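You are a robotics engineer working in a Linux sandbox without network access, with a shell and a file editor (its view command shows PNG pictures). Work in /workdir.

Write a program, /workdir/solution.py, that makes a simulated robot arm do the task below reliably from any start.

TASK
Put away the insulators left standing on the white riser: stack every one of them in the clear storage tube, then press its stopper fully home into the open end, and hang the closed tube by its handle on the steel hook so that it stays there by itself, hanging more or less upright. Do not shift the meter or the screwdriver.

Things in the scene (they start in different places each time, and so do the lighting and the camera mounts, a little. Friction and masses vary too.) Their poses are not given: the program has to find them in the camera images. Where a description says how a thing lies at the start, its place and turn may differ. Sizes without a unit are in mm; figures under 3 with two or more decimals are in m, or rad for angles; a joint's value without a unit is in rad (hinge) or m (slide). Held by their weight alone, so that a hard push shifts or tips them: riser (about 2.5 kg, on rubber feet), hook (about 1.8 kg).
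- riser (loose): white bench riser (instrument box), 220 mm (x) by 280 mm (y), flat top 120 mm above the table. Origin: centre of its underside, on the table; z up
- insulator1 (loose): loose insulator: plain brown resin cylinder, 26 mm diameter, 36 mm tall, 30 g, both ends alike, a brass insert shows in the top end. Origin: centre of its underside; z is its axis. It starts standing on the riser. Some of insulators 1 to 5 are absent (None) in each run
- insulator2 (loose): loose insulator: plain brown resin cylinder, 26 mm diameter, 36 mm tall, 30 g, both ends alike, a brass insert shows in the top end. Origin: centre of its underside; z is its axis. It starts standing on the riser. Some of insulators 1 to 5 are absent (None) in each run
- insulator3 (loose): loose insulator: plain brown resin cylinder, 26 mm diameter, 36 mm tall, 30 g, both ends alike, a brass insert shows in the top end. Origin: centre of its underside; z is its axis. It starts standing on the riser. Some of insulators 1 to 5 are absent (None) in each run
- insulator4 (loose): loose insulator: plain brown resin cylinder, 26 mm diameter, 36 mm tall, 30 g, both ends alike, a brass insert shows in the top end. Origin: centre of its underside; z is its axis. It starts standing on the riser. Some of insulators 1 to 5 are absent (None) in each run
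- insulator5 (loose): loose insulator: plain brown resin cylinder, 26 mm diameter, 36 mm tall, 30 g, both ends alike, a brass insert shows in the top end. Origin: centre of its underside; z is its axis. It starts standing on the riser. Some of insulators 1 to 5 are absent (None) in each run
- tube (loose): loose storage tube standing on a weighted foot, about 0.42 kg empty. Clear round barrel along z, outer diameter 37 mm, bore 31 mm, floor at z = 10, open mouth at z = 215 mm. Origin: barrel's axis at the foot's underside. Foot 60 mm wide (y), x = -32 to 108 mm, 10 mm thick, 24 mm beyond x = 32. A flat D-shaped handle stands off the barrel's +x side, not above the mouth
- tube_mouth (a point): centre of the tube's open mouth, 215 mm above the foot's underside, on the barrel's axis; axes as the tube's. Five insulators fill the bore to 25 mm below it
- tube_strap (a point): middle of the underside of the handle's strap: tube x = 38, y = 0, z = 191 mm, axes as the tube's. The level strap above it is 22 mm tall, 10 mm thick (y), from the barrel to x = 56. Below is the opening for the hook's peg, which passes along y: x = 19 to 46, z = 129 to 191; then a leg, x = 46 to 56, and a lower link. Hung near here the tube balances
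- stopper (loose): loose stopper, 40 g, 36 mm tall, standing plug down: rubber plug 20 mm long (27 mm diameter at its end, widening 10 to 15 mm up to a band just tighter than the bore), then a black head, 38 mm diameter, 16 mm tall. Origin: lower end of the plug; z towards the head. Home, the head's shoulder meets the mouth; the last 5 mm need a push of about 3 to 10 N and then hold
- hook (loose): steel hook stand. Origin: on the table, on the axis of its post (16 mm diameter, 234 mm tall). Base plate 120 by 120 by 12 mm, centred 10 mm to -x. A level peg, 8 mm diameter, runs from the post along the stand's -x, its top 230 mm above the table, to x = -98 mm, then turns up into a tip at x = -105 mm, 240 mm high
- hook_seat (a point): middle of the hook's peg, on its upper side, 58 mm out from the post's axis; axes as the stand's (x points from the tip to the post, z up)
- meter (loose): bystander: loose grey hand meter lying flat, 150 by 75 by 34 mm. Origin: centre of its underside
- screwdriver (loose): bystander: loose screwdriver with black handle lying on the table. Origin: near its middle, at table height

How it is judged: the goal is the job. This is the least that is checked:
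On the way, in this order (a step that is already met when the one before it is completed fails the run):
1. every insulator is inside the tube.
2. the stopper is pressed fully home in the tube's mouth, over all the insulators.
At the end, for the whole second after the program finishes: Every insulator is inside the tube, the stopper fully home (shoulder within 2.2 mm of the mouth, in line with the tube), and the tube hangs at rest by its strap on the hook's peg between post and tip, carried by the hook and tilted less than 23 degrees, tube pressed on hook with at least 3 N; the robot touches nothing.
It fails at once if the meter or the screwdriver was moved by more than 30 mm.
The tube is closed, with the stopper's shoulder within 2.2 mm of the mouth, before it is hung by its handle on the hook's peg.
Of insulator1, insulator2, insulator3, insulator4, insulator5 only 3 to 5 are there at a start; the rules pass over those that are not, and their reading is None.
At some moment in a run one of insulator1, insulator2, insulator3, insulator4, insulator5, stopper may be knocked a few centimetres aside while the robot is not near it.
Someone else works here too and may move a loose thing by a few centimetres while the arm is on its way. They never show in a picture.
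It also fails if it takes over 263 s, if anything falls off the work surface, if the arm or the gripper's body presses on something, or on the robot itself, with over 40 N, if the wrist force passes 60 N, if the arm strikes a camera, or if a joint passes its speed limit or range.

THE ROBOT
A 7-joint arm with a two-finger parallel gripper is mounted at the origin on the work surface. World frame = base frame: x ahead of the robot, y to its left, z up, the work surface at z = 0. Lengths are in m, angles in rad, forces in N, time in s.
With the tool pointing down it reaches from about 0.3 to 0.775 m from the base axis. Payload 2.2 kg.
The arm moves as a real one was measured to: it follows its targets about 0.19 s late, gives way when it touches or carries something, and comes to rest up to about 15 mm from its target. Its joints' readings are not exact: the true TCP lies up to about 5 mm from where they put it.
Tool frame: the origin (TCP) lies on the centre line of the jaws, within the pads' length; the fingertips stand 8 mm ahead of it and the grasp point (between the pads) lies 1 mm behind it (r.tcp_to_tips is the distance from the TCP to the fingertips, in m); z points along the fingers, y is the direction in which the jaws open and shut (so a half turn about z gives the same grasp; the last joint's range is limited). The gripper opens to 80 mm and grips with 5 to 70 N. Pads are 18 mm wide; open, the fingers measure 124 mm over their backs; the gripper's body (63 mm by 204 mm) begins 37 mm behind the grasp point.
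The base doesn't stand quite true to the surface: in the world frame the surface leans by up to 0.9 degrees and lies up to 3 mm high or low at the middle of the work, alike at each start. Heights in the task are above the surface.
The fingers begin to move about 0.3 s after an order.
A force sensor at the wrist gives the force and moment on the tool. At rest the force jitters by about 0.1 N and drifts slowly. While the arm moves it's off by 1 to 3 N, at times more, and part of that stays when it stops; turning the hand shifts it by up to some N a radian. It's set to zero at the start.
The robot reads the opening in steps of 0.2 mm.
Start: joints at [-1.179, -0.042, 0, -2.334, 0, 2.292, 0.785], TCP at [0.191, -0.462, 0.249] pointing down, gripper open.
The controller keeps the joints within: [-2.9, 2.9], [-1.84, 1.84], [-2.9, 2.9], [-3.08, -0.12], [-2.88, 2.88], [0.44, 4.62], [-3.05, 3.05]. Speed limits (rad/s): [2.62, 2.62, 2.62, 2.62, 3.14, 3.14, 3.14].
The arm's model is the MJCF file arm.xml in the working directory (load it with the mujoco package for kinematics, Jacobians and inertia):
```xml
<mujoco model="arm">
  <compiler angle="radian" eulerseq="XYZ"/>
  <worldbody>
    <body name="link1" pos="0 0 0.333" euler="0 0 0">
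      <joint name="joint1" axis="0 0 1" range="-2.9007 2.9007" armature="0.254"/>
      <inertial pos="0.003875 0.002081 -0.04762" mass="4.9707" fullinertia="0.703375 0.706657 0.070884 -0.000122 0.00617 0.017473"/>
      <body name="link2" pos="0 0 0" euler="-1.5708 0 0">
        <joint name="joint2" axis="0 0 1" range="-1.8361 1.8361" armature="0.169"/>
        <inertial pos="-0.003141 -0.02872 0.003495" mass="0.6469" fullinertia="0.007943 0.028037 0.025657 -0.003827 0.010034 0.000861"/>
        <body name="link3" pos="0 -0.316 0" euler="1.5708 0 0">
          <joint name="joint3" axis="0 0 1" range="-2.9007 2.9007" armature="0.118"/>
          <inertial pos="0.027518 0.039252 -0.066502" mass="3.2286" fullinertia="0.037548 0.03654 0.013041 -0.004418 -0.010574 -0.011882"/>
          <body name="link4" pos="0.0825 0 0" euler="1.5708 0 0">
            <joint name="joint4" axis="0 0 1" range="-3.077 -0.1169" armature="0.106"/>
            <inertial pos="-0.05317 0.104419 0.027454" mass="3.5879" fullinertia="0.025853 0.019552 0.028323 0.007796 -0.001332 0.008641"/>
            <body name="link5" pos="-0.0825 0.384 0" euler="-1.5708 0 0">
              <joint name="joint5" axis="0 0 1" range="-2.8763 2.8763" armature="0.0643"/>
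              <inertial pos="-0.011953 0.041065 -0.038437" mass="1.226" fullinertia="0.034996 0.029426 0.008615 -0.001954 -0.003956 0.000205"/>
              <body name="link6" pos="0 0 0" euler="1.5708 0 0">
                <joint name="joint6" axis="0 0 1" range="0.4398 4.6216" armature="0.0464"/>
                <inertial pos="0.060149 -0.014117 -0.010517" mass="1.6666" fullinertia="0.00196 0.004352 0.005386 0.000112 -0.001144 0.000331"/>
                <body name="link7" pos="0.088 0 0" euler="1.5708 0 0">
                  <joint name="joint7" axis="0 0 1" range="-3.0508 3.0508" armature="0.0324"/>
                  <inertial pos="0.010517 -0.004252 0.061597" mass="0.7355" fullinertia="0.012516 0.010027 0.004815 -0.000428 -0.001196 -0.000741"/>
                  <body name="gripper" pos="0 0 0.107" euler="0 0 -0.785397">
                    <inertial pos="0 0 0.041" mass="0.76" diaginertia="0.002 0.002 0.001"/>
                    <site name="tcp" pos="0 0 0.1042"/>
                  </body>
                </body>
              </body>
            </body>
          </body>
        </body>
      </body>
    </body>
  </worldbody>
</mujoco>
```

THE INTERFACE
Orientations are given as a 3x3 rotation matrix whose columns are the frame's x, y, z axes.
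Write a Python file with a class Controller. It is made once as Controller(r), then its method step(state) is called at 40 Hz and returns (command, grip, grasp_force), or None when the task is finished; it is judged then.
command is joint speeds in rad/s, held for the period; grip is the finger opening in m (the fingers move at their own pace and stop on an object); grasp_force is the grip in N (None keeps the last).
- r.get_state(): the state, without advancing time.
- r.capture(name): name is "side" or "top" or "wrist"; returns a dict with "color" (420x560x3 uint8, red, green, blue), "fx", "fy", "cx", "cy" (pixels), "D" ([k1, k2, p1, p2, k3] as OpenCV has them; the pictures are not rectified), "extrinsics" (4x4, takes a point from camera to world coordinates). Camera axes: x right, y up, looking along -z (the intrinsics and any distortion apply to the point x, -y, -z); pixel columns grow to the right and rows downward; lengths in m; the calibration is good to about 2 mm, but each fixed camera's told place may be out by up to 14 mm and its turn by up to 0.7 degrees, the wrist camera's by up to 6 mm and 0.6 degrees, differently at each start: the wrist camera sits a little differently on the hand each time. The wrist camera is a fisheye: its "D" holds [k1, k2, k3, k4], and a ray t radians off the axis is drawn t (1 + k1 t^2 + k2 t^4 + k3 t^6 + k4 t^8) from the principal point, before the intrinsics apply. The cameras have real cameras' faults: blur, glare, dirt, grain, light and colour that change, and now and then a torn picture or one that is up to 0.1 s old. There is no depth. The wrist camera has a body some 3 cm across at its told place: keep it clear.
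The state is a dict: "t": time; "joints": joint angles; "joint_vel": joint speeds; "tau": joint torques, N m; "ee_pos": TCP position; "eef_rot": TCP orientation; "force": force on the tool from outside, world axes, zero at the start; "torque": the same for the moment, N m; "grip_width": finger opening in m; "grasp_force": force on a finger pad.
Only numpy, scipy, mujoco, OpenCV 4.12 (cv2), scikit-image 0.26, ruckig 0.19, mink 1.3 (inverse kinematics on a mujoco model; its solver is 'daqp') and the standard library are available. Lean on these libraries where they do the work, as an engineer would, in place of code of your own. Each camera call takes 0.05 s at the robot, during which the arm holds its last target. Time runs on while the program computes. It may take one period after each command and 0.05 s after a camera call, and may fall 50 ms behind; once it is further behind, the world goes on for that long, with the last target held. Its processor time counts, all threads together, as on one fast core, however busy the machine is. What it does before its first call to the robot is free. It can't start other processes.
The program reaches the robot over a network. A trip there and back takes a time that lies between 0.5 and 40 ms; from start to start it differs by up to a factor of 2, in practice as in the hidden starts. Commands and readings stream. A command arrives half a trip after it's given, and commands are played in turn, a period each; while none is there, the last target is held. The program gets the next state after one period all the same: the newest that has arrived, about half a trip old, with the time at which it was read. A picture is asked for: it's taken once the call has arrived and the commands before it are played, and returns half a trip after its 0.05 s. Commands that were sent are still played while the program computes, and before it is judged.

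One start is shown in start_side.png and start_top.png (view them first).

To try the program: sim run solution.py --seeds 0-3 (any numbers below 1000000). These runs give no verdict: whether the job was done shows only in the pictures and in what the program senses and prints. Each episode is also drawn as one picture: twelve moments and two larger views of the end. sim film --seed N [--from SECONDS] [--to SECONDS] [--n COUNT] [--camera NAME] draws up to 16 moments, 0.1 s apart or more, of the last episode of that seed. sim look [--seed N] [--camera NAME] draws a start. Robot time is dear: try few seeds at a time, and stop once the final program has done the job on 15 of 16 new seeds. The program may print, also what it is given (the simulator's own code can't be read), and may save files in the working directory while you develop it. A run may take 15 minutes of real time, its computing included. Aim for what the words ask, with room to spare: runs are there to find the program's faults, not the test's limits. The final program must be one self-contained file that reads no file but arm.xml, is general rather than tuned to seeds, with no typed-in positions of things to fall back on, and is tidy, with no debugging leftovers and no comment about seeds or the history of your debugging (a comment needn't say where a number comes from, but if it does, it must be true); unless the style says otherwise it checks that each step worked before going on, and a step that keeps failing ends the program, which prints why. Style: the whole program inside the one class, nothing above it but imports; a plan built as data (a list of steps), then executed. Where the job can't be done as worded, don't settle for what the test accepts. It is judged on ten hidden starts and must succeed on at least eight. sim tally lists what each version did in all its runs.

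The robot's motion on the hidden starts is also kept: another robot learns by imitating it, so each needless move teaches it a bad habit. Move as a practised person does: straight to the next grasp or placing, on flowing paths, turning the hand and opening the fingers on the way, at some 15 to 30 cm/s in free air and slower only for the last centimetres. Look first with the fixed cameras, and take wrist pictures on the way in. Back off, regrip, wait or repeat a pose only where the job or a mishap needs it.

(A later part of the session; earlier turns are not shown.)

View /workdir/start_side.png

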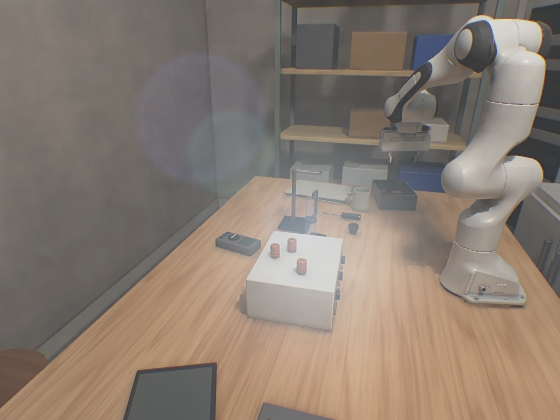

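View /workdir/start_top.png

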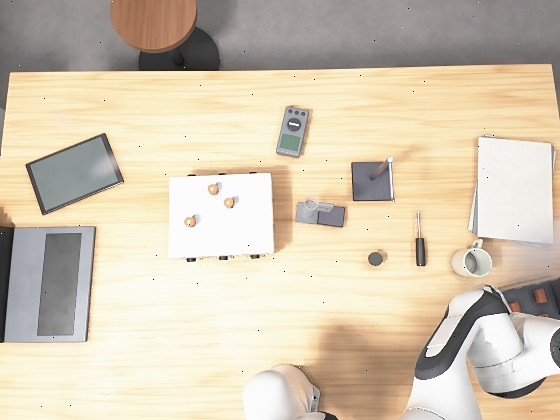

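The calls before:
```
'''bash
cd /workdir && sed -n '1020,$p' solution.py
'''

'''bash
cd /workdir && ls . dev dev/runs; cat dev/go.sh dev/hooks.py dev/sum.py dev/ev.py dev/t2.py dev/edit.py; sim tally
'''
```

```text

    def held_pose(self, R, p):
        return R @ self.held_turn, p + R @ self.x[self.HELD]

    def place_camera(self, picture):
        """Sets the picture's camera pose from the filter, and how that pose depends on the state."""
        A = np.zeros((6, len(self.x)))
        if picture.camera == "top":
            picture.R = self.rotation(self.x[self.TOP[3:]]) @ picture.told[:3, :3]
            picture.p = picture.told[:3, 3] + self.x[self.TOP[:3]]
            A[:, self.TOP] = np.eye(6)
        else:
            R, p, J = self.kinematics(picture.q + self.x[self.JOINTS])
            shake = self.x[self.SHAKE[:6]] - self.x[self.SHAKE[6]] * picture.twist
            R, p = self.rotation(shake[3:]) @ R, p + shake[:3]
            picture.hand = R, p
            picture.R = R @ self.rotation(self.x[self.MOUNT[3:]]) @ self.mount[:3, :3]
            picture.p = p + R @ (self.mount[:3, 3] + self.x[self.MOUNT[:3]])
            A[:, self.JOINTS] = J
            A[:, self.SHAKE] = np.c_[np.eye(6), -picture.twist]
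            A[:3] += np.cross(A[3:].T, picture.p - p).T
            A[:3, self.MOUNT[:3]] = A[3:, self.MOUNT[3:]] = R
        picture.A = A

    def linearise(self, picture, name, match):
        """Distances in pixels from the model's outline to the matched edges, and their Jacobian."""
        self.place_camera(picture)
        on_hand = name in ("pads", "held")
        R, p = picture.hand if name == "pads" else self.held_pose(*picture.hand) if on_hand else self.pose(name)
        points = match.points @ R.T + p
        pixels, slopes = self.project_with_slopes(picture, points)
        g = np.einsum("ni,nij->nj", match.normals, slopes)
        J = -np.c_[g, np.cross(points - picture.p, g)] @ picture.A
        if on_hand:
            J[:, self.MOUNT[-1] + 1:] = 0.0
            if name == "held":
                J[:, self.HELD] = g @ picture.hand[0]
        else:
            turn = np.cross(points - p, g)
            J[:, self.things[name].index] = np.c_[g[:, :2], turn[:, 2], g[:, 2]]
            J[:, self.PLANE] = np.c_[g[:, 2], g[:, 2] * (p[0] - self.MIDDLE) - turn[:, 1], g[:, 2] * p[1] + turn[:, 0]]
        J[:, self.SWELL[0]] = ~match.rim * (picture.camera == "wrist")
        return ((match.pixels - pixels) * match.normals).sum(1) - J[:, self.SWELL[0]] * self.x[self.SWELL[0]], J

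    def absorb(self, picture, name, match, limit=np.inf):
        """Updates the filter from matched edges, unless that would surprise it by more than limit."""
        prior, information = self.x.copy(), np.linalg.inv(self.P)
        weights = match.weights / (0.6 * picture.blur ** 2 if picture.camera == "wrist" else 1.2) ** 2
        if name in ("riser", "meter"):      # their models leave out knobs and rounded edges
            weights = weights / 4
        for _ in range(3):
            misses, J = self.linearise(picture, name, match)
            H = information + J.T * weights @ J
            self.x = self.x + np.linalg.solve(H, J.T @ (weights * misses) - information @ (self.x - prior))
        change = self.x - prior
        match.surprise = change @ information @ change + weights @ self.linearise(picture, name, match)[0] ** 2 \
            - weights @ match.misses ** 2
        accepted = match.surprise < limit
        if accepted:
            self.P = np.linalg.inv(H)
        else:
            self.x = prior
        self.place_camera(picture)
        return accepted

    # ------------------------------------------------------------------ pictures

    def photo(self, camera):
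        shot = self.r.capture(camera)
        self.state = self.r.get_state()
        self.history.append(self.state)
        self.tick = time.process_time() + 0.03
        color = shot["color"]
        if camera == "top":
            around = np.uint8([[1, 1, 1], [1, 0, 1], [1, 1, 1]])        # clips dead and hot pixels
            color = np.clip(color, cv2.erode(color, around), cv2.dilate(color, around))
        picture = SimpleNamespace(camera=camera, image=cv2.GaussianBlur(color.astype(np.float32), (0, 0), 0.6),
                                  focal=np.array([shot["fx"], shot["fy"]]), centre=np.array([shot["cx"], shot["cy"]]),
                                  D=shot["D"], told=shot["extrinsics"], tensor=None, blur=1.0, sharp=True, opening=self.state["grip_width"])
        if camera == "wrist":
            self.time_picture(picture)
        self.place_camera(picture)
        return picture

    def time_picture(self, picture):
        """Finds the joint angles at which a wrist picture was taken, and how unsure its pose is."""
        q = self.state["joints"].copy()
        R, p, J = self.kinematics(q)
        if self.mount is None:
            self.mount = np.linalg.inv(np.block([[R, p[:, None]], [np.zeros(3), 1.0]])) @ picture.told
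        hand = picture.told @ np.linalg.inv(self.mount)
        offset = np.r_[hand[:3, 3] - p, self.rotation_vector(hand[:3, :3] @ R.T)]
        q[self.USED] += np.linalg.solve(J[:, self.USED], offset)
        past = min(self.history, key=lambda s: abs(s["t"] - self.now + 0.12))
        picture.q = q
        picture.twist = J @ (self.state["joints"] - past["joints"]) / max(self.now - past["t"], self.DT)
        speed, turn = np.linalg.norm(picture.twist[:3]), np.linalg.norm(picture.twist[3:])
        picture.blur = np.hypot(1.0, (speed + 0.15 * turn) / 0.16)
        picture.sharp = speed + 0.15 * turn < 0.065
        self.reset(self.SHAKE, 0.0, [0.0003 + 0.008 * speed] * 3 + [0.0015 + 0.02 * speed + 0.008 * turn] * 3 + [0.03])

    def snap(self, camera="wrist"):
        """A picture on the move. The target is sent ahead first, as it stands still during the call."""
        self.lead = 0.035
        yield
        return self.photo(camera)

    @staticmethod
    def project(picture, points):
        local = (points - picture.p) @ picture.R
        flat, depth, D = local[..., :2] * [1, -1], -local[..., 2], picture.D
        radius = np.hypot(flat[..., 0], flat[..., 1]) + 1e-12
        if picture.camera == "wrist":
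            t = np.arctan2(radius, depth)
            drawn = t * np.polyval([*D[::-1], 1], t * t)
        else:
            t = np.minimum(radius / depth, 1.0)
            drawn = t * np.polyval([D[4], D[1], D[0], 1], t * t)
        return picture.centre + picture.focal * flat * (drawn / radius)[..., None]

    def project_with_slopes(self, picture, points):
        pixels = self.project(picture, points[:, None] + np.vstack([np.zeros(3), 1e-4 * np.eye(3)]))
        return pixels[:, 0], (pixels[:, 1:] - pixels[:, :1]).transpose(0, 2, 1) / 1e-4

    @staticmethod
    def sample(image, pixels):
        """The image at an (n, m, 2) array of pixel positions."""
        return cv2.remap(image, pixels.astype(np.float32), None, cv2.INTER_LINEAR, borderMode=cv2.BORDER_REPLICATE)

    # ------------------------------------------------------------------ outlines

    def solids(self, picture, skip=None):
        """Everything that may hide a thing, as convex solids (face normals, offsets)."""
        placed = [(thing.kind, *self.pose(name)) for name, thing in self.things.items() if name != skip]
        if picture.camera == "wrist":
            R, p = picture.hand
            placed += [("palm", R, p)]
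            placed += [("finger", R * [side, side, 1], p + side * picture.opening / 2 * R[:, 1]) for side in (1, -1)]
            if self.held and skip != "held":
                placed += [(self.held, *self.held_pose(R, p))]
        else:
            placed += [("body", *self.hand())]
            joints = self.data.xpos[[self.model.body(f"link{i}").id for i in (2, 4, 6, 7)]]
            placed += [("link", np.eye(3), place) for a, b in zip(joints, joints[1:]) for place in np.linspace(a, b, 4)]
        return [(faces @ R.T, offsets + faces @ (p @ R))
                for kind, R, p in placed for faces, offsets in self.shapes[kind].solids]

    @staticmethod
    def hidden(eye, points, solids):
        if not solids or not len(points):
            return np.zeros(len(points), bool)
        faces, offsets = np.vstack([s[0] for s in solids]), np.concatenate([s[1] for s in solids])
        first = np.cumsum([0] + [len(s[1]) for s in solids[:-1]])
        rate = (points - eye) @ faces.T + 1e-12
        crossing = (offsets - faces @ eye) / rate
        enters = np.maximum.reduceat(np.where(rate < 0, crossing, 0), first, axis=1)
        leaves = np.minimum.reduceat(np.where(rate > 0, crossing, 1), first, axis=1)
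        return (np.maximum(enters, 0) < np.minimum(leaves, 1)).any(1)

    def outline(self, picture, shape, R, p, solids):
        """The visible samples of a shape's silhouette, in its own frame."""
        eye, edges = (picture.p - p) @ R, shape.edges
        view = eye - edges[:, :3]
        keep = (view * edges[:, 6:9]).sum(1) * (view * edges[:, 9:]).sum(1) <= 0
        edges, view = edges[keep], view[keep] / np.linalg.norm(view[keep], axis=1)[:, None]
        points, steps, rim = edges[:, :3], edges[:, 3:6], ~edges[:, 9:].any(1)
        out = np.cross(view, steps)
        out *= (np.sign((out * (edges[:, 6:9] + edges[:, 9:])).sum(1)) / (np.linalg.norm(out, axis=1) + 1e-12))[:, None]
        own = ~self.hidden(eye, points + np.where(rim[:, None], 0.002 * view, 0.0008 * out - 0.003 * view), shape.solids)
        world = (points + 0.001 * (out + view)) @ R.T + p
        pixels = self.project(picture, world)
        keep = own & ~self.hidden(picture.p, world, solids)
        keep &= np.all((pixels > 6) & (pixels < np.array(picture.image.shape[1::-1]) - 6), axis=1)
        if picture.camera == "wrist":
            keep &= np.linalg.norm(pixels - picture.centre, axis=1) < 215
        return SimpleNamespace(points=points[keep], steps=steps[keep], out=out[keep], rim=rim[keep],
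                               share=keep.sum() / max(own.sum(), 1))

    def draw(self, picture, outline, R, p):
        """Pixel, outward normal, pixels per metre of movement and length of each outline sample."""
        pixels, slopes = self.project_with_slopes(picture, outline.points @ R.T + p)
        along = np.einsum("nij,nj->ni", slopes, outline.steps @ R.T)
        length = np.linalg.norm(along, axis=1) + 1e-9
        normals = along[:, ::-1] * [1, -1] / length[:, None]
        g = np.einsum("ni,nij->nj", normals, slopes)
        sign = np.sign((g * (outline.out @ R.T)).sum(1))[:, None]
        return pixels, normals * sign, g * sign, length

    def find_edges(self, picture, pixels, normals, rim, spread):
        """Offset along each normal to the likeliest edge (on the rim, pale line), and its strength."""
        reach = np.ceil(2.5 * spread) + 1.5
        k = np.arange(-reach, reach + 0.1, 0.5)
        line = pixels[:, None] + k[:, None] * normals[:, None]
        along = 0.8 * normals[:, None, ::-1] * [1, -1]
        profile = sum(self.sample(picture.image, line + a * along) for a in (-1, 0, 1)) / 3
        slope = profile[:, 4:-2] - profile[:, 2:-4] + 0.5 * (profile[:, 5:-1] - profile[:, 1:-5])
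        strength = np.sqrt((slope * slope).mean(2)) / 2
        blue = profile[rim][..., 2]
        left, right = blue[:, :-6], blue[:, 6:]
        strength[rim] = 1.5 * np.maximum(0, blue[:, 3:-3] - np.maximum(left, right) / 2 - (left + right) / 4)
        k, middle = k[4:-4], strength[:, 1:-1]
        peak = (middle >= strength[:, 2:]) & (middle > strength[:, :-2])
        i, j = np.arange(len(pixels)), np.argmax(peak * middle / (middle + 25) * np.exp(-0.5 * (k / spread) ** 2), axis=1)
        a, b, c = strength[i, j], strength[i, j + 1], strength[i, j + 2]
        offsets = k[j] + 0.5 * np.clip(0.5 * (a - c) / np.minimum(a - 2 * b + c, -1e-6), -0.5, 0.5)
        return offsets, peak[i, j] * b * b / (b * b + (7.0 / picture.blur) ** 2)

    def align(self, picture, shape, R, p, sigma, solids, pivot=None, spreads=(3, 2, 1.4, 1, 0.8)):
        """Pulls a shape's outline on to the picture's edges. sigma limits shift and turn."""
        outline = self.outline(picture, shape, R, p, solids) if solids is not None else shape
        if len(outline.points) < 10:
            return None
        stiffness, moved = np.diag(1 / np.square([*sigma, 0.3])), np.zeros(7)
        pivot = p if pivot is None else pivot
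        R0, p0 = R, p
        for spread in spreads:
            pixels, normals, g, length = self.draw(picture, outline, R, p)
            swell = (self.x[self.SWELL[0]] * (picture.camera == "wrist") + moved[6]) * ~outline.rim
            offsets, strength = self.find_edges(picture, pixels + normals * swell[:, None], normals, outline.rim, spread)
            size = np.minimum(length, 6) / 6
            weights = size * strength / (1 + (offsets / (0.7 * spread)) ** 2)
            J = np.c_[g, np.cross(outline.points @ R.T + p - pivot - moved[:3], g), ~outline.rim]
            change = np.linalg.solve(J.T * weights @ J / 0.4 ** 2 + stiffness,
                                     J.T @ (weights * offsets) / 0.4 ** 2 - stiffness @ moved)
            moved += change
            turn = self.rotation(moved[3:6])
            R, p = turn @ R0, pivot + moved[:3] + turn @ (p0 - pivot)
        misses = offsets - J @ change
        fit = size * strength * np.exp(-0.5 * (misses / (0.6 * np.sqrt(picture.blur))) ** 2)
        return SimpleNamespace(R=R, p=p, points=outline.points, rim=outline.rim, normals=normals, misses=misses,
                               pixels=pixels + normals * (swell + offsets)[:, None], weights=weights, fit=fit, size=size,
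                               quality=fit.sum() / size.sum(), length=6 * size.sum(), share=outline.share)

    @staticmethod
    def evidence(match):
        """Length of edge that a match explains, less what it misses. Shared edges count once."""
        apart = match.pixels[:, None] - match.pixels
        across = np.abs(np.einsum("ijk,ik->ij", apart, match.normals))
        same = (across < 1.0) & (np.linalg.norm(apart, axis=2) < 3) & (np.abs(match.normals @ match.normals.T) > 0.9)
        shared = same & (np.abs(match.points[:, None, 2] - match.points[:, 2]) > 0.04)
        return 6 * np.sum(match.fit / (1 + shared.any(1)) - 0.3 * match.size)

    def scan(self, picture, outline, R, p, shifts):
        """How well an outline lies on edges at each of many shifts."""
        if picture.tensor is None:
            gx, gy = (cv2.Sobel(picture.image, cv2.CV_32F, *d, scale=1 / 8) for d in ((1, 0), (0, 1)))
            mean = np.full((1, 3), 1 / 3, np.float32)
            tensor = cv2.merge([cv2.transform(product, mean) for product in (gx * gx, gx * gy, gy * gy)])
            picture.tensor = cv2.GaussianBlur(tensor / (tensor[..., :1] + tensor[..., 2:] + 50), (0, 0), 1.1)
        _, normals, _, length = self.draw(picture, outline, R, p)
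        few = np.unique(np.linspace(0, len(length) - 1, 60).astype(int))
        (nx, ny), size = normals[few].T, np.minimum(length[few], 4)
        tensor = self.sample(picture.tensor, self.project(picture, outline.points[few] @ R.T + p + shifts[:, None]))
        basis = np.c_[nx * nx - 0.5 * ny * ny, 3 * nx * ny, ny * ny - 0.5 * nx * nx]
< truncated lines 255-283 >
...hes = {}
        for name in names:
            if name in self.things and (name == wanted or not 0 < until < self.now):
                yield from self.breathe()
                match = yield from self.recognise(picture, name, name == wanted)
                if match:
                    matches[name] = match

        def disagreement(name):
            return np.average(np.abs(self.linearise(picture, name, matches[name])[0]), weights=matches[name].weights)

        seen = []
        for name in sorted(matches, key=disagreement):
            thing, match = self.things[name], matches[name]
            if not self.absorb(picture, name, match, 24.0):
                if not self.convincing(match, thing.kind, 0.04 if name == wanted else 0.1):
                    continue
                self.displace(picture, name, match, matches)
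            thing.pinned |= picture.sharp and np.linalg.norm((match.p - picture.p)[:2]) < 0.1
            seen.append(name)
        return seen

    def recognise(self, picture, name, wanted):
        """A thing's match: where it was, or, if it is wanted or in plain view, anywhere near."""
        thing, solids = self.things[name], self.solids(picture, name)
        match = self.fit(picture, thing.kind, *self.pose(name), solids)
        if not wanted and not (match and match.share > 0.6 and match.length > 30):
            return None
        if not self.convincing(match, thing.kind, 0.1 if wanted or not thing.confirmed else 0.0):
            found = yield from self.search(picture, name, solids)
            if found and (match is None or found.quality > match.quality + 0.06):
                match = found
        if not self.convincing(match, thing.kind) or match.share < 0.35:
            return None
        if not thing.confirmed and picture.camera == "wrist":
            match = yield from self.confirm(picture, name, match, solids)
        return match

    def confirm(self, picture, name, match, solids):
        """Settles which way round a thing stands."""
        matches = [match]
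        for R, p in self.lookalikes(name, match.R, match.p)[1:] if name in self.FACES else []:
            matches.append(self.fit(picture, name, R, p, solids))
            yield from self.breathe()
        best, *others = sorted(filter(None, matches), key=self.evidence, reverse=True)
        if all(self.evidence(best) > self.evidence(m) + 40 for m in others):
            self.things[name].confirmed = True
            return best
        return match

    def displace(self, picture, name, match, matched):
        """Starts afresh on a thing that has been moved. The riser takes unmatched insulators along."""
        thing = self.things[name]
        R, p = self.pose(name)
        self.reset(thing.index[:2], match.p[:2], [0.03, 0.03])
        if thing.kind not in self.ROUND:
            turn = np.arctan2(match.R[:, 0] @ R[:, 1], match.R[:, 0] @ R[:, 0])
            self.reset(thing.index[2:3], self.yaw_of(name) + turn, [0.2])
        self.absorb(picture, name, match)
        thing.pinned = False
        if name == "riser":
            R_new, p_new = self.pose(name)
            for other in [n for n in self.insulators() if n not in matched and self.pose(n)[1][2] > self.RISER_TOP / 2]:
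                place = p_new + R_new @ R.T @ (self.pose(other)[1] - p)
                self.reset(self.things[other].index[:2], place[:2], [0.01, 0.01])

    def fit(self, picture, kind, R, p, solids, far=False):
        """Matches a thing near a pose. From far off, its outline is drawn anew halfway."""
        shape, sigma = self.shapes[kind], [0.008, 0.008, 0.004, 0.008, 0.008, 0.001 if kind in self.ROUND else 0.1]
        match = self.align(picture, shape, R, p, sigma, solids, spreads=(3, 2.5, 2) if far else (3, 2, 1.4, 1, 0.8))
        if far and match:
            support = p[2] - self.stand(*p[:2], 0.0)[1][2]
            R, p = self.stand(*match.p[:2], np.arctan2(match.R[1, 0], match.R[0, 0]), support)
            match = self.align(picture, shape, R, p, sigma, solids, spreads=(2, 1.4, 1, 0.8))
        if match and kind in self.PIECES:
            bands = np.array([match.pixels - 2.0 * match.normals, match.pixels + 2.5 * match.normals])
            inside, outside = np.log(np.median(self.sample(picture.image, bands), axis=1) + 10)
            darker = outside - inside
            match.quality *= darker[0] > 0.2 if kind == "stopper" else darker[1] - darker[0] > 0.06
        return match

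    def convincing(self, match, kind, margin=0.0):
        return match is not None and match.quality > (0.58 if kind in self.PIECES else 0.42) + margin

    def search(self, picture, name, solids):
        """The best match for a thing within a knock's reach of where it was."""
        kind = self.things[name].kind
        R, p = self.pose(name)
        shifts = self.grid(0.112, 0.112, 0.004) if kind in self.ROUND else self.grid(0.064, 0.064, 0.004)
        if name in self.insulators():
            for other in set(self.insulators()) - {name}:
                shifts = shifts[np.linalg.norm(p + shifts - self.pose(other)[1], axis=1) > 0.022]
            shifts = shifts[self.over_riser(p + shifts) == self.over_riser(p)]
        shifts = shifts[~self.hidden(picture.p, p + shifts + [0, 0, 0.02], solids) | (kind not in self.PIECES)]
        starts = []
        for turn in [0.0] if kind in self.ROUND else [0.0, -0.12, 0.12, -0.24, 0.24]:
            turned = R @ self.rotation([0, 0, turn])
            outline = self.outline(picture, self.shapes[kind], turned, p, [])
            if len(outline.points) >= 10 and len(shifts):
                scores = self.scan(picture, outline, turned, p, shifts)
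                starts += [(scores[i], turned, p + shifts[i]) for i in self.peaks(shifts, scores, 4, 0.015)]
            yield from self.breathe()
        matches = []
        for _, turned, place in sorted(starts, key=lambda start: -start[0])[:4]:
            matches.append(self.fit(picture, kind, turned, place, solids))
            if self.convincing(matches[-1], kind, 0.2):
                break
            yield from self.breathe()
        return max((m for m in matches if m and m.share > 0.35), key=lambda m: m.quality, default=None)

    def over_riser(self, points):
        R, p = self.pose("riser")
        return np.all(np.abs((points - p) @ R)[..., :2] < np.array(self.FACES["riser"].size) / 2, axis=-1)

    def see_pads(self, picture, search=False):
        """Locates the wrist camera on the hand from the outline of the black pads."""
        lines = [((8.75, 2, 6.3), (8.75, 7, 6.3), (1, 0, 1)), ((-8.75, 2, -8.3), (-8.75, 6, -8.3), (-1, 0, -1))]
        if not self.held:
            lines += [((7.5, 0, 6.3), (4, 0, 6.3), (0, -1, 0)), ((-8.75, 0, -3.5), (-8.75, 0, -7), (0, -1, 0))]
        else:
            lines = lines[:1] * 2
        rows = np.array([np.r_[(np.add(a, u * np.subtract(b, a)) / 1000 + [0, picture.opening / 2, 0]) * flip,
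                               np.subtract(b, a) / 3000 * flip, np.multiply(out, flip)]
                         for a, b, out in lines for u in np.linspace(0, 1, 5) for flip in ([1, 1, 1], [1, -1, 1])])
        pads = SimpleNamespace(points=rows[:, :3], steps=rows[:, 3:6], out=rows[:, 6:],
                               rim=np.zeros(len(rows), bool), share=1.0)
        R, p = picture.hand
        if search:
            shifts = np.vstack([self.grid(0.008, 0.008, 0.001) + [0, 0, z] for z in (-0.004, 0, 0.004)]) @ R.T
            pixels = self.project(picture, pads.points @ R.T + p + shifts[:, None])
            normals = self.draw(picture, pads, R, p)[1]
            outside, inside = (self.sample(picture.image, pixels + side * normals)[..., 0] for side in (1.5, -1.5))
            p = p + shifts[np.argmax(np.log((outside + 20) / (inside + 20)).sum(1))]
        match = self.align(picture, pads, R, p, [0.003 if search else 0.001] * 3 + [0.004] * 3, None,
                           spreads=(1.2, 1, 0.8))
        return match.quality > 0.55 and self.absorb(picture, "pads", match, 40.0)

    def see_held(self, picture):
        """Measures how the piece sits between the fingers."""
        R, p = self.held_pose(*picture.hand)
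        match = self.align(picture, self.shapes[self.held], R, p, [0.002] * 3 + [0.005] * 3,
                           self.solids(picture, "held"), spreads=(2, 1.4, 1, 0.8))
        if match and match.quality > 0.5:
            self.absorb(picture, "held", match, 25.0)

    def from_above(self, picture, height):
        """Places on a grid over the arm's reach, and the logarithm of the colour seen at each."""
        x, y = np.meshgrid(np.arange(0.15, 0.9, self.CELL), np.arange(-0.7, 0.7, self.CELL))
        colour = self.sample(picture.image, self.project(picture, np.dstack([x, y, 0 * x + height])))
        return np.c_[x.ravel(), y.ravel()], np.log(colour + 15)

    def vacant(self, places):
        """Which places are within reach and not taken by a known thing."""
        free = (np.abs(np.linalg.norm(places, axis=1) - 0.55) < 0.27) & (places[:, 0] > 0.25)
        for name in self.FACES.keys() & self.things.keys():
            (R, p), face = self.pose(name), self.FACES[name]
            free &= np.any(np.abs((places - p[:2]) @ R[:2, :2] - [face.middle, 0]) > np.add(face.size, 0.02) / 2, axis=1)
        return free

    def find(self, picture, name):
        """Looks for a thing anywhere within reach in a top picture, and adds it if it is there."""
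        face = self.FACES[name]
        places, colour = self.from_above(picture, face.height)
        yaws = [0.0] if name == "stopper" else np.arange(0, np.pi / (1 + (face.ways == 4)), 0.17)
        stencils = [self.stencil(face.size, yaw, name == "stopper") for yaw in yaws]
        view = np.pad(colour @ np.float32(face.shade), len(stencils[0]) // 2, mode="edge")
        scores = np.array([cv2.matchTemplate(view, stencil, cv2.TM_CCORR).ravel() for stencil in stencils])
        score, solids, matches = np.where(self.vacant(places), scores.max(0), -np.inf), self.solids(picture), []
        for i in self.peaks(places, score, 4, 0.06):
            if score[i] < 0.3 * score.max() or any(self.convincing(m, name, 0.28) for m in matches):
                break
            R, p = self.stand(*places[i], yaws[scores[:, i].argmax()])
            for R, p in self.lookalikes(name, R, p - face.middle * R[:, 0]):
                matches.append(self.fit(picture, name, R, p, solids, far=True))
        best = max(filter(None, matches), key=lambda m: self.likelihood(picture, name, m), default=None)
        if not self.convincing(best, name, 0.05 if name == "stopper" else -0.08):
            return False
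        self.add_thing(name, name, *best.p[:2], np.arctan2(best.R[1, 0], best.R[0, 0]))
        return self.absorb(picture, name, best)

    def find_clutter(self, picture):
        """Notes whatever is not the colour of the table: it is best kept out from under the hand."""
        places, colour = self.from_above(picture, 0.02)
        warmth = cv2.blur(colour[..., 0] - colour[..., 2], (3, 3)).ravel()
        self.clutter = places[warmth < 0.4 * np.median(warmth[self.vacant(places)])]

    def likelihood(self, picture, name, match):
        """Ranks matches in the top picture, where a peg or a handle is only a few pixels wide."""
        hint = 0.0
        if name == "hook":          # a peg that points towards the robot
            hint = 20 * match.R[:2, 0] @ match.p[:2] / np.linalg.norm(match.p[:2])
        if name == "tube":          # a foot whose thick end is the darker
            ends = self.grid(0.02, 0.02, 0.005) + np.array([[[0, 0, 0.01]], [[0.076, 0, 0.024]]])
            thin, thick = np.median(self.sample(picture.image, self.project(picture, ends @ match.R.T + match.p)), (1, 2))
            hint = 20 * np.tanh(5 * np.log((thin + 10) / (thick + 10)))
        if name == "meter":         # a green display
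            face = self.grid(0.06, 0.025, 0.005) + [0, 0, 0.034]
            colour = np.log(self.sample(picture.image, self.project(picture, face[None] @ match.R.T + match.p)) + 10)
            green = colour[0] @ [-0.5, 1, -0.5]
            hint = 60 * np.tanh(10 * (np.percentile(green, 85) - np.median(green)))
        return self.evidence(match) + hint

    def lookalikes(self, name, R, p):
        """The poses, this one first, in which a thing's plainest face looks the same."""
        face = self.FACES[name]
        turned = [R @ self.rotation([0, 0, 2 * np.pi * k / face.ways]) for k in range(face.ways)]
        return [(T, p + face.middle * (R - T)[:, 0]) for T in turned]

    def stencil(self, size, yaw, round_):
        """A filter that compares a band just inside a face's outline with one just outside."""
        half = int(np.hypot(*size) / 2 / self.CELL) + 4
        x, y = np.meshgrid(*[np.arange(-half, half + 1) * self.CELL] * 2)
        along, across = x * np.cos(yaw) + y * np.sin(yaw), y * np.cos(yaw) - x * np.sin(yaw)
        outside = np.hypot(x, y) - size[0] / 2 if round_ else np.maximum(abs(along) - size[0] / 2, abs(across) - size[1] / 2)
        inner, outer = (np.exp(-0.5 * ((outside - band) / 0.004) ** 2) for band in (-0.007, 0.007))
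        return (inner / inner.sum() - outer / outer.sum()).astype(np.float32)

    def find_insulators(self, picture, fallen=False):
        """Adds the unknown insulators that stand on the riser; if fallen, also lying or around it."""
        R, p = self.pose("riser")
        places = (self.grid(0.33, 0.36, 0.006) if fallen else self.grid(0.104, 0.134, 0.004)) @ R.T + p
        supports = self.RISER_TOP * self.over_riser(places)
        body = (places + np.outer(supports + 0.024, R[:, 2]))[:, None] + self.grid(0.007, 0.007, 0.007)
        colour = np.log(self.sample(picture.image, self.project(picture, body)) + 10)
        redness = (colour[..., 0] - colour[..., 1]).mean(1)
        for support in set(supports):
            redness[supports == support] -= np.median(redness[supports == support])
        redness[(redness < 0.08) | self.hidden(picture.p, body[:, 4], self.solids(picture))] = -np.inf
        ways = [("insulator", 0.0)] + [("lying insulator", yaw) for yaw in np.arange(8 * fallen) * np.pi / 8]
        for i in self.peaks(places, redness, 3 if fallen else 8, 0.028):
            solids = self.solids(picture)
            matches = [(self.fit(picture, kind, *self.stand(*places[i, :2], yaw, supports[i]), solids, True), kind)
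                       for kind, yaw in ways]
            match, kind = max(matches, key=lambda m: m[0].quality if m[0] else 0.0)
            if self.convincing(match, kind) and match.share > 0.6 and all(
                    np.linalg.norm(match.p - self.pose(other)[1]) > 0.024 for other in self.insulators()):
                name = f"insulator {next(self.numbers)}"
                self.add_thing(name, kind, *match.p[:2], np.arctan2(match.R[1, 0], match.R[0, 0]), supports[i])
                self.absorb(picture, name, match)
```

```text
.:
arm.xml
dev
pics
solution.py
start_side.png
start_top.png

dev:
P.png
S.png
T.png
armsim.py
ba.pkl
ba.py
ba2.py
com.py
edit.py
ev.py
explore.pkl
explore.py
geo.py
go.sh
hooks.py
hv.py
id2.py
ident.py
lag.py
last.txt
logged.py
off.py
pads.py
pl.py
plot.py
probe.py
probe0.pkl
probe1.pkl
probe10.pkl
probe11.pkl
probe12.pkl
probe13.pkl
probe2.pkl
probe3.pkl
probe4.pkl
probe5.pkl
probe6.pkl
probe7.pkl
probe8.pkl
probe9.pkl
raw.py
replay.py
rp.py
runs
servo.py
stress.py
sum.py
sw.py
sw2.py
t2.py
v.py
v0.png
v1.png
vis.py
w.png
z.py

dev/runs:
s1.pkl
s13.pkl
s2.pkl
s3.pkl
s4.pkl
s5.pkl
s6.pkl
s8.pkl
#!/bin/bash
# logging build of the solution
cd /workdir; cat solution.py dev/hooks.py $2 > dev/logged.py; sim run dev/logged.py --seeds $1 | tee dev/last.txt
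python - <<'P'
import re,os
seed=None
for l in open('/workdir/dev/last.txt'):
    m=re.match(r'seed (\d+):',l)
    if m: seed=m[1]
    m=re.search(r'(dev/runs/\d+.pkl)',l)
    if m and os.path.exists(m[1]): os.replace(m[1],f'dev/runs/s{seed}.pkl')
P

import pickle as _pk, os as _os
_Base=Controller
class _Rec:
    def __init__(s,r,c): s.r=r; s.c=c; s.tcp_to_tips=r.tcp_to_tips
    def get_state(s): return s.r.get_state()
    def capture(s,n):
        f=s.r.capture(n); s.c.shots.append(f); return f
class Controller(_Base):
    def __init__(s,r):
        s.shots=[]; s.pics=[]; s.log=[]; s.ev=[]; s.cur=None
        super().__init__(_Rec(r,s))
    def note(s,m): s.ev.append(f'{s.now:6.2f} {m}')
    def photo(s,cam):
        p=super().photo(cam); s.note(f'PIC {len(s.pics)} {cam}'+(f' v={np.linalg.norm(p.twist[:3]):.3f}' if cam=='wrist' else ''))
        s.pics.append(dict(shot=s.shots[-1],t=s.now,cam=cam,q=getattr(p,'q',None),twist=getattr(p,'twist',None),x=s.x.copy(),P=s.P.copy(),things={k:dict(vars(v)) for k,v in s.things.items()},held=s.held,turn=getattr(s,'held_turn',None),state=s.state,m=[]))
        return p
    def fit(s,pic,kind,*a,**k):
        m=super().fit(pic,kind,*a,**k)
        if len(s.pics)>1 and not s.convincing(m,kind,.1): s.note(f'     weak {kind} '+(f'q={m.quality:.2f} sh={m.share:.2f} L={m.length:.0f}' if m else 'None'))
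        return m
    def absorb(s,pic,name,m,limit=np.inf):
        b=s.x.copy(); ok=super().absorb(pic,name,m,limit); d=s.x-b
        i=s.things[name].index if name in s.things else s.HELD if name=='held' else s.MOUNT[:3]
        s.note(f'   {name} q={m.quality:.2f} sh={m.share:.2f} L={m.length:.0f} sur={m.surprise:.1f} lag={s.x[32]*1e3:.0f} d={np.round(d[i]*1e3,1)}'+('' if ok else ' REJECT'))
        s.pics[-1]['m'].append((name,m.pixels,m.weights,ok)); return ok
    def stroke_to(s,t,v,start=-np.inf):
        s.note(f'stroke {np.round((t-s.goal())*1e3,1)}'); return super().stroke_to(t,v,start)
    def step(s,st):
        t0=time.process_time()
        try: out=super().step(st)
        except Exception:
            import traceback; print(traceback.format_exc()); out=None
        fr=s.job.gi_yieldfrom; nm=fr.gi_code.co_name if fr else None
        if fr is not s.cur: s.cur=fr; s.note(f'=== {nm}')
        due=(s.origin+s.travel(s.strokes,np.array([s.now-s.DELAY])))[0]
        gap=s.gap() if s.held in('insulator','stopper') and 'tube' in s.things else np.nan
        s.log.append(dict(s.state,due=due,cmd=out[0] if out else np.zeros(7),cpu=time.process_time()-t0,gap=gap,step=nm,grip=s.grip,lift=s.lift))
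        if out is None:
            key=s.shots[0]['extrinsics'][:3,3].sum()
            fn=f'dev/runs/{int(time.time()*1e3)%10**9}.pkl'
            for p in s.pics[62:-8]: p['shot']=dict(p['shot'],color=np.zeros((4,4,3),np.uint8))
            _pk.dump(dict(log=s.log,pics=s.pics,ev=s.ev,x=s.x,P=s.P,mount=getattr(s,'mount',None)),open(fn,'wb'))
            print(fn,'mount',np.round(s.x[:6]*1e3,1),'joints',np.round(s.x[12:19]*1e3,1),'plane',np.round(s.x[19:22]*1e3,1),'swell',s.x[22].round(2))
        return out
    def enter_mouth(s,depth,yaw):
        r=yield from super().enter_mouth(depth,yaw)
        if r is None:
            R,p=s.pose('tube'); d=(s.held_pose(*s.hand())[1]-p)@R; s.note(f'ENTRY track {np.round(d[:2]*1e3,1)} F={np.round(s.force(),1)}')
        return r
    def open_fingers(s,o):
        if s.held=='stopper': s.note(f'PROUD {(s.gap()+.02)*1e3:.1f} F={np.round(s.force(),1)}')
        if s.held=='closed tube': s.note(f"SEAT dz={(s.state['ee_pos'][2]-s.goal()[2])*1e3:.1f} F={np.round(s.force(),1)}")
        yield from super().open_fingers(o)
    def align(s,pic,shape,*a,**k):
        m=super().align(pic,shape,*a,**k)
        if s.hung is not None and m: s.note(f'HUNG q={m.quality:.2f} p={np.round((m.p-s.hung[1])*1e3,2)} tilt={np.degrees(np.arccos(m.R[2,2])):.1f}')
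        return m
    def displace(s,pic,n,m,o):
        s.note(f'MOVED {n} {np.round((m.p-s.pose(n)[1])*1e3,1)}'); _Base.displace(s,pic,n,m,o)
import pickle,sys,re,numpy as np
for sd in sys.argv[1:]:
    d=pickle.load(open(f'/workdir/dev/runs/s{sd}.pkl','rb')); print('#### seed',sd,len(d['pics']),'pics')
    prev=None
    for e in d['ev']:
        if re.search('ENTRY|PROUD|SEAT|MOVED',e): print(e)
    H=[e for e in d['ev'] if 'HUNG' in e]
    if H: print(H[0],'| looks',len(H)-1,'until',H[-1][:6], 'ptp',np.ptp([[float(x) for x in re.search(r'\[(.*)\]',h)[1].split()] for h in H[1:]],axis=0) if H[1:] else '')
import pickle,sys
d=pickle.load(open(f'/workdir/dev/runs/s{sys.argv[1]}.pkl','rb')); a,b=(float(sys.argv[2]),float(sys.argv[3])) if len(sys.argv)>2 else (0,999)
for e in d['ev']:
    if a<=float(e[:6])<=b: print(e)
from rp import *
d=load(8)
for k in (37,27):
    c,pic=restore(d,k)
    for n in c.insulators(): c.x[c.things[n].index[3]]+=.12
    c.things.pop('insulator 2',None); c.numbers=iter(range(20,99)); t=time.time()
    c.find_insulators(pic,True); print(time.time()-t,[(n,c.things[n].kind,c.pose(n)[1]*1e3) for n in c.insulators()])
c.held='lying insulator'; c.held_turn=np.diag([1.,-1,-1])
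for xy in ((.41,.29),(.6,.2),(.45,.4),(.62,.35),(.4,.15)):
    c.x[c.things['riser'].index[:2]]=xy; y=c.tipping_yaw(); po=c.hand_over('riser',[0,0,.15],y,tilt=1.2); q=c.joints_for(po); Rr,p,J=c.kinematics(q); print(xy,y-np.arctan2(xy[1],xy[0]),q,c.data.xpos[6],np.linalg.svd(J[:,c.USED])[1][-1],Rr[:,2],Rr[:,0])
s=open('/workdir/solution.py').read()
def rep(a,b):
    global s
    assert s.count(a)==1,(a,s.count(a)); s=s.replace(a,b)
def meth(name,new):
    """replace a whole method (up to the next def/decorator/section at class level)"""
    global s
    import re
    a=s.index(f'    def {name}(')
    m=re.search(r'\n\n    (def |@|# ---)',s[a:]); b=a+m.start()+1 if m else len(s)
    s=s[:a]+new.lstrip('\n').rstrip()+'\n'+s[b:]
def save(): open('/workdir/solution.py','w').write(s)
version 1, dev/probe.py: 2 runs, on seeds 0-1; peak wrist force 0 N, highest fall 0 mm
version 2, dev/probe.py: 12 runs, on seeds 2-13; peak wrist force 0 N, highest fall 0 mm
version 3, dev/explore.py: 1 runs, on seeds 0; peak wrist force 2 N, highest fall 0 mm
version 4, dev/logged.py: 1 runs, on seeds 1; peak wrist force 19 N, highest fall 133 mm
version 5, dev/logged.py: 3 runs, on seeds 0,5,13; peak wrist force 21 N, highest fall 156 mm
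version 6, dev/logged.py: 5 runs, on seeds 2-4,6,8; peak wrist force 21 N, highest fall 154 mm
The program as it stands hasn't run.
```

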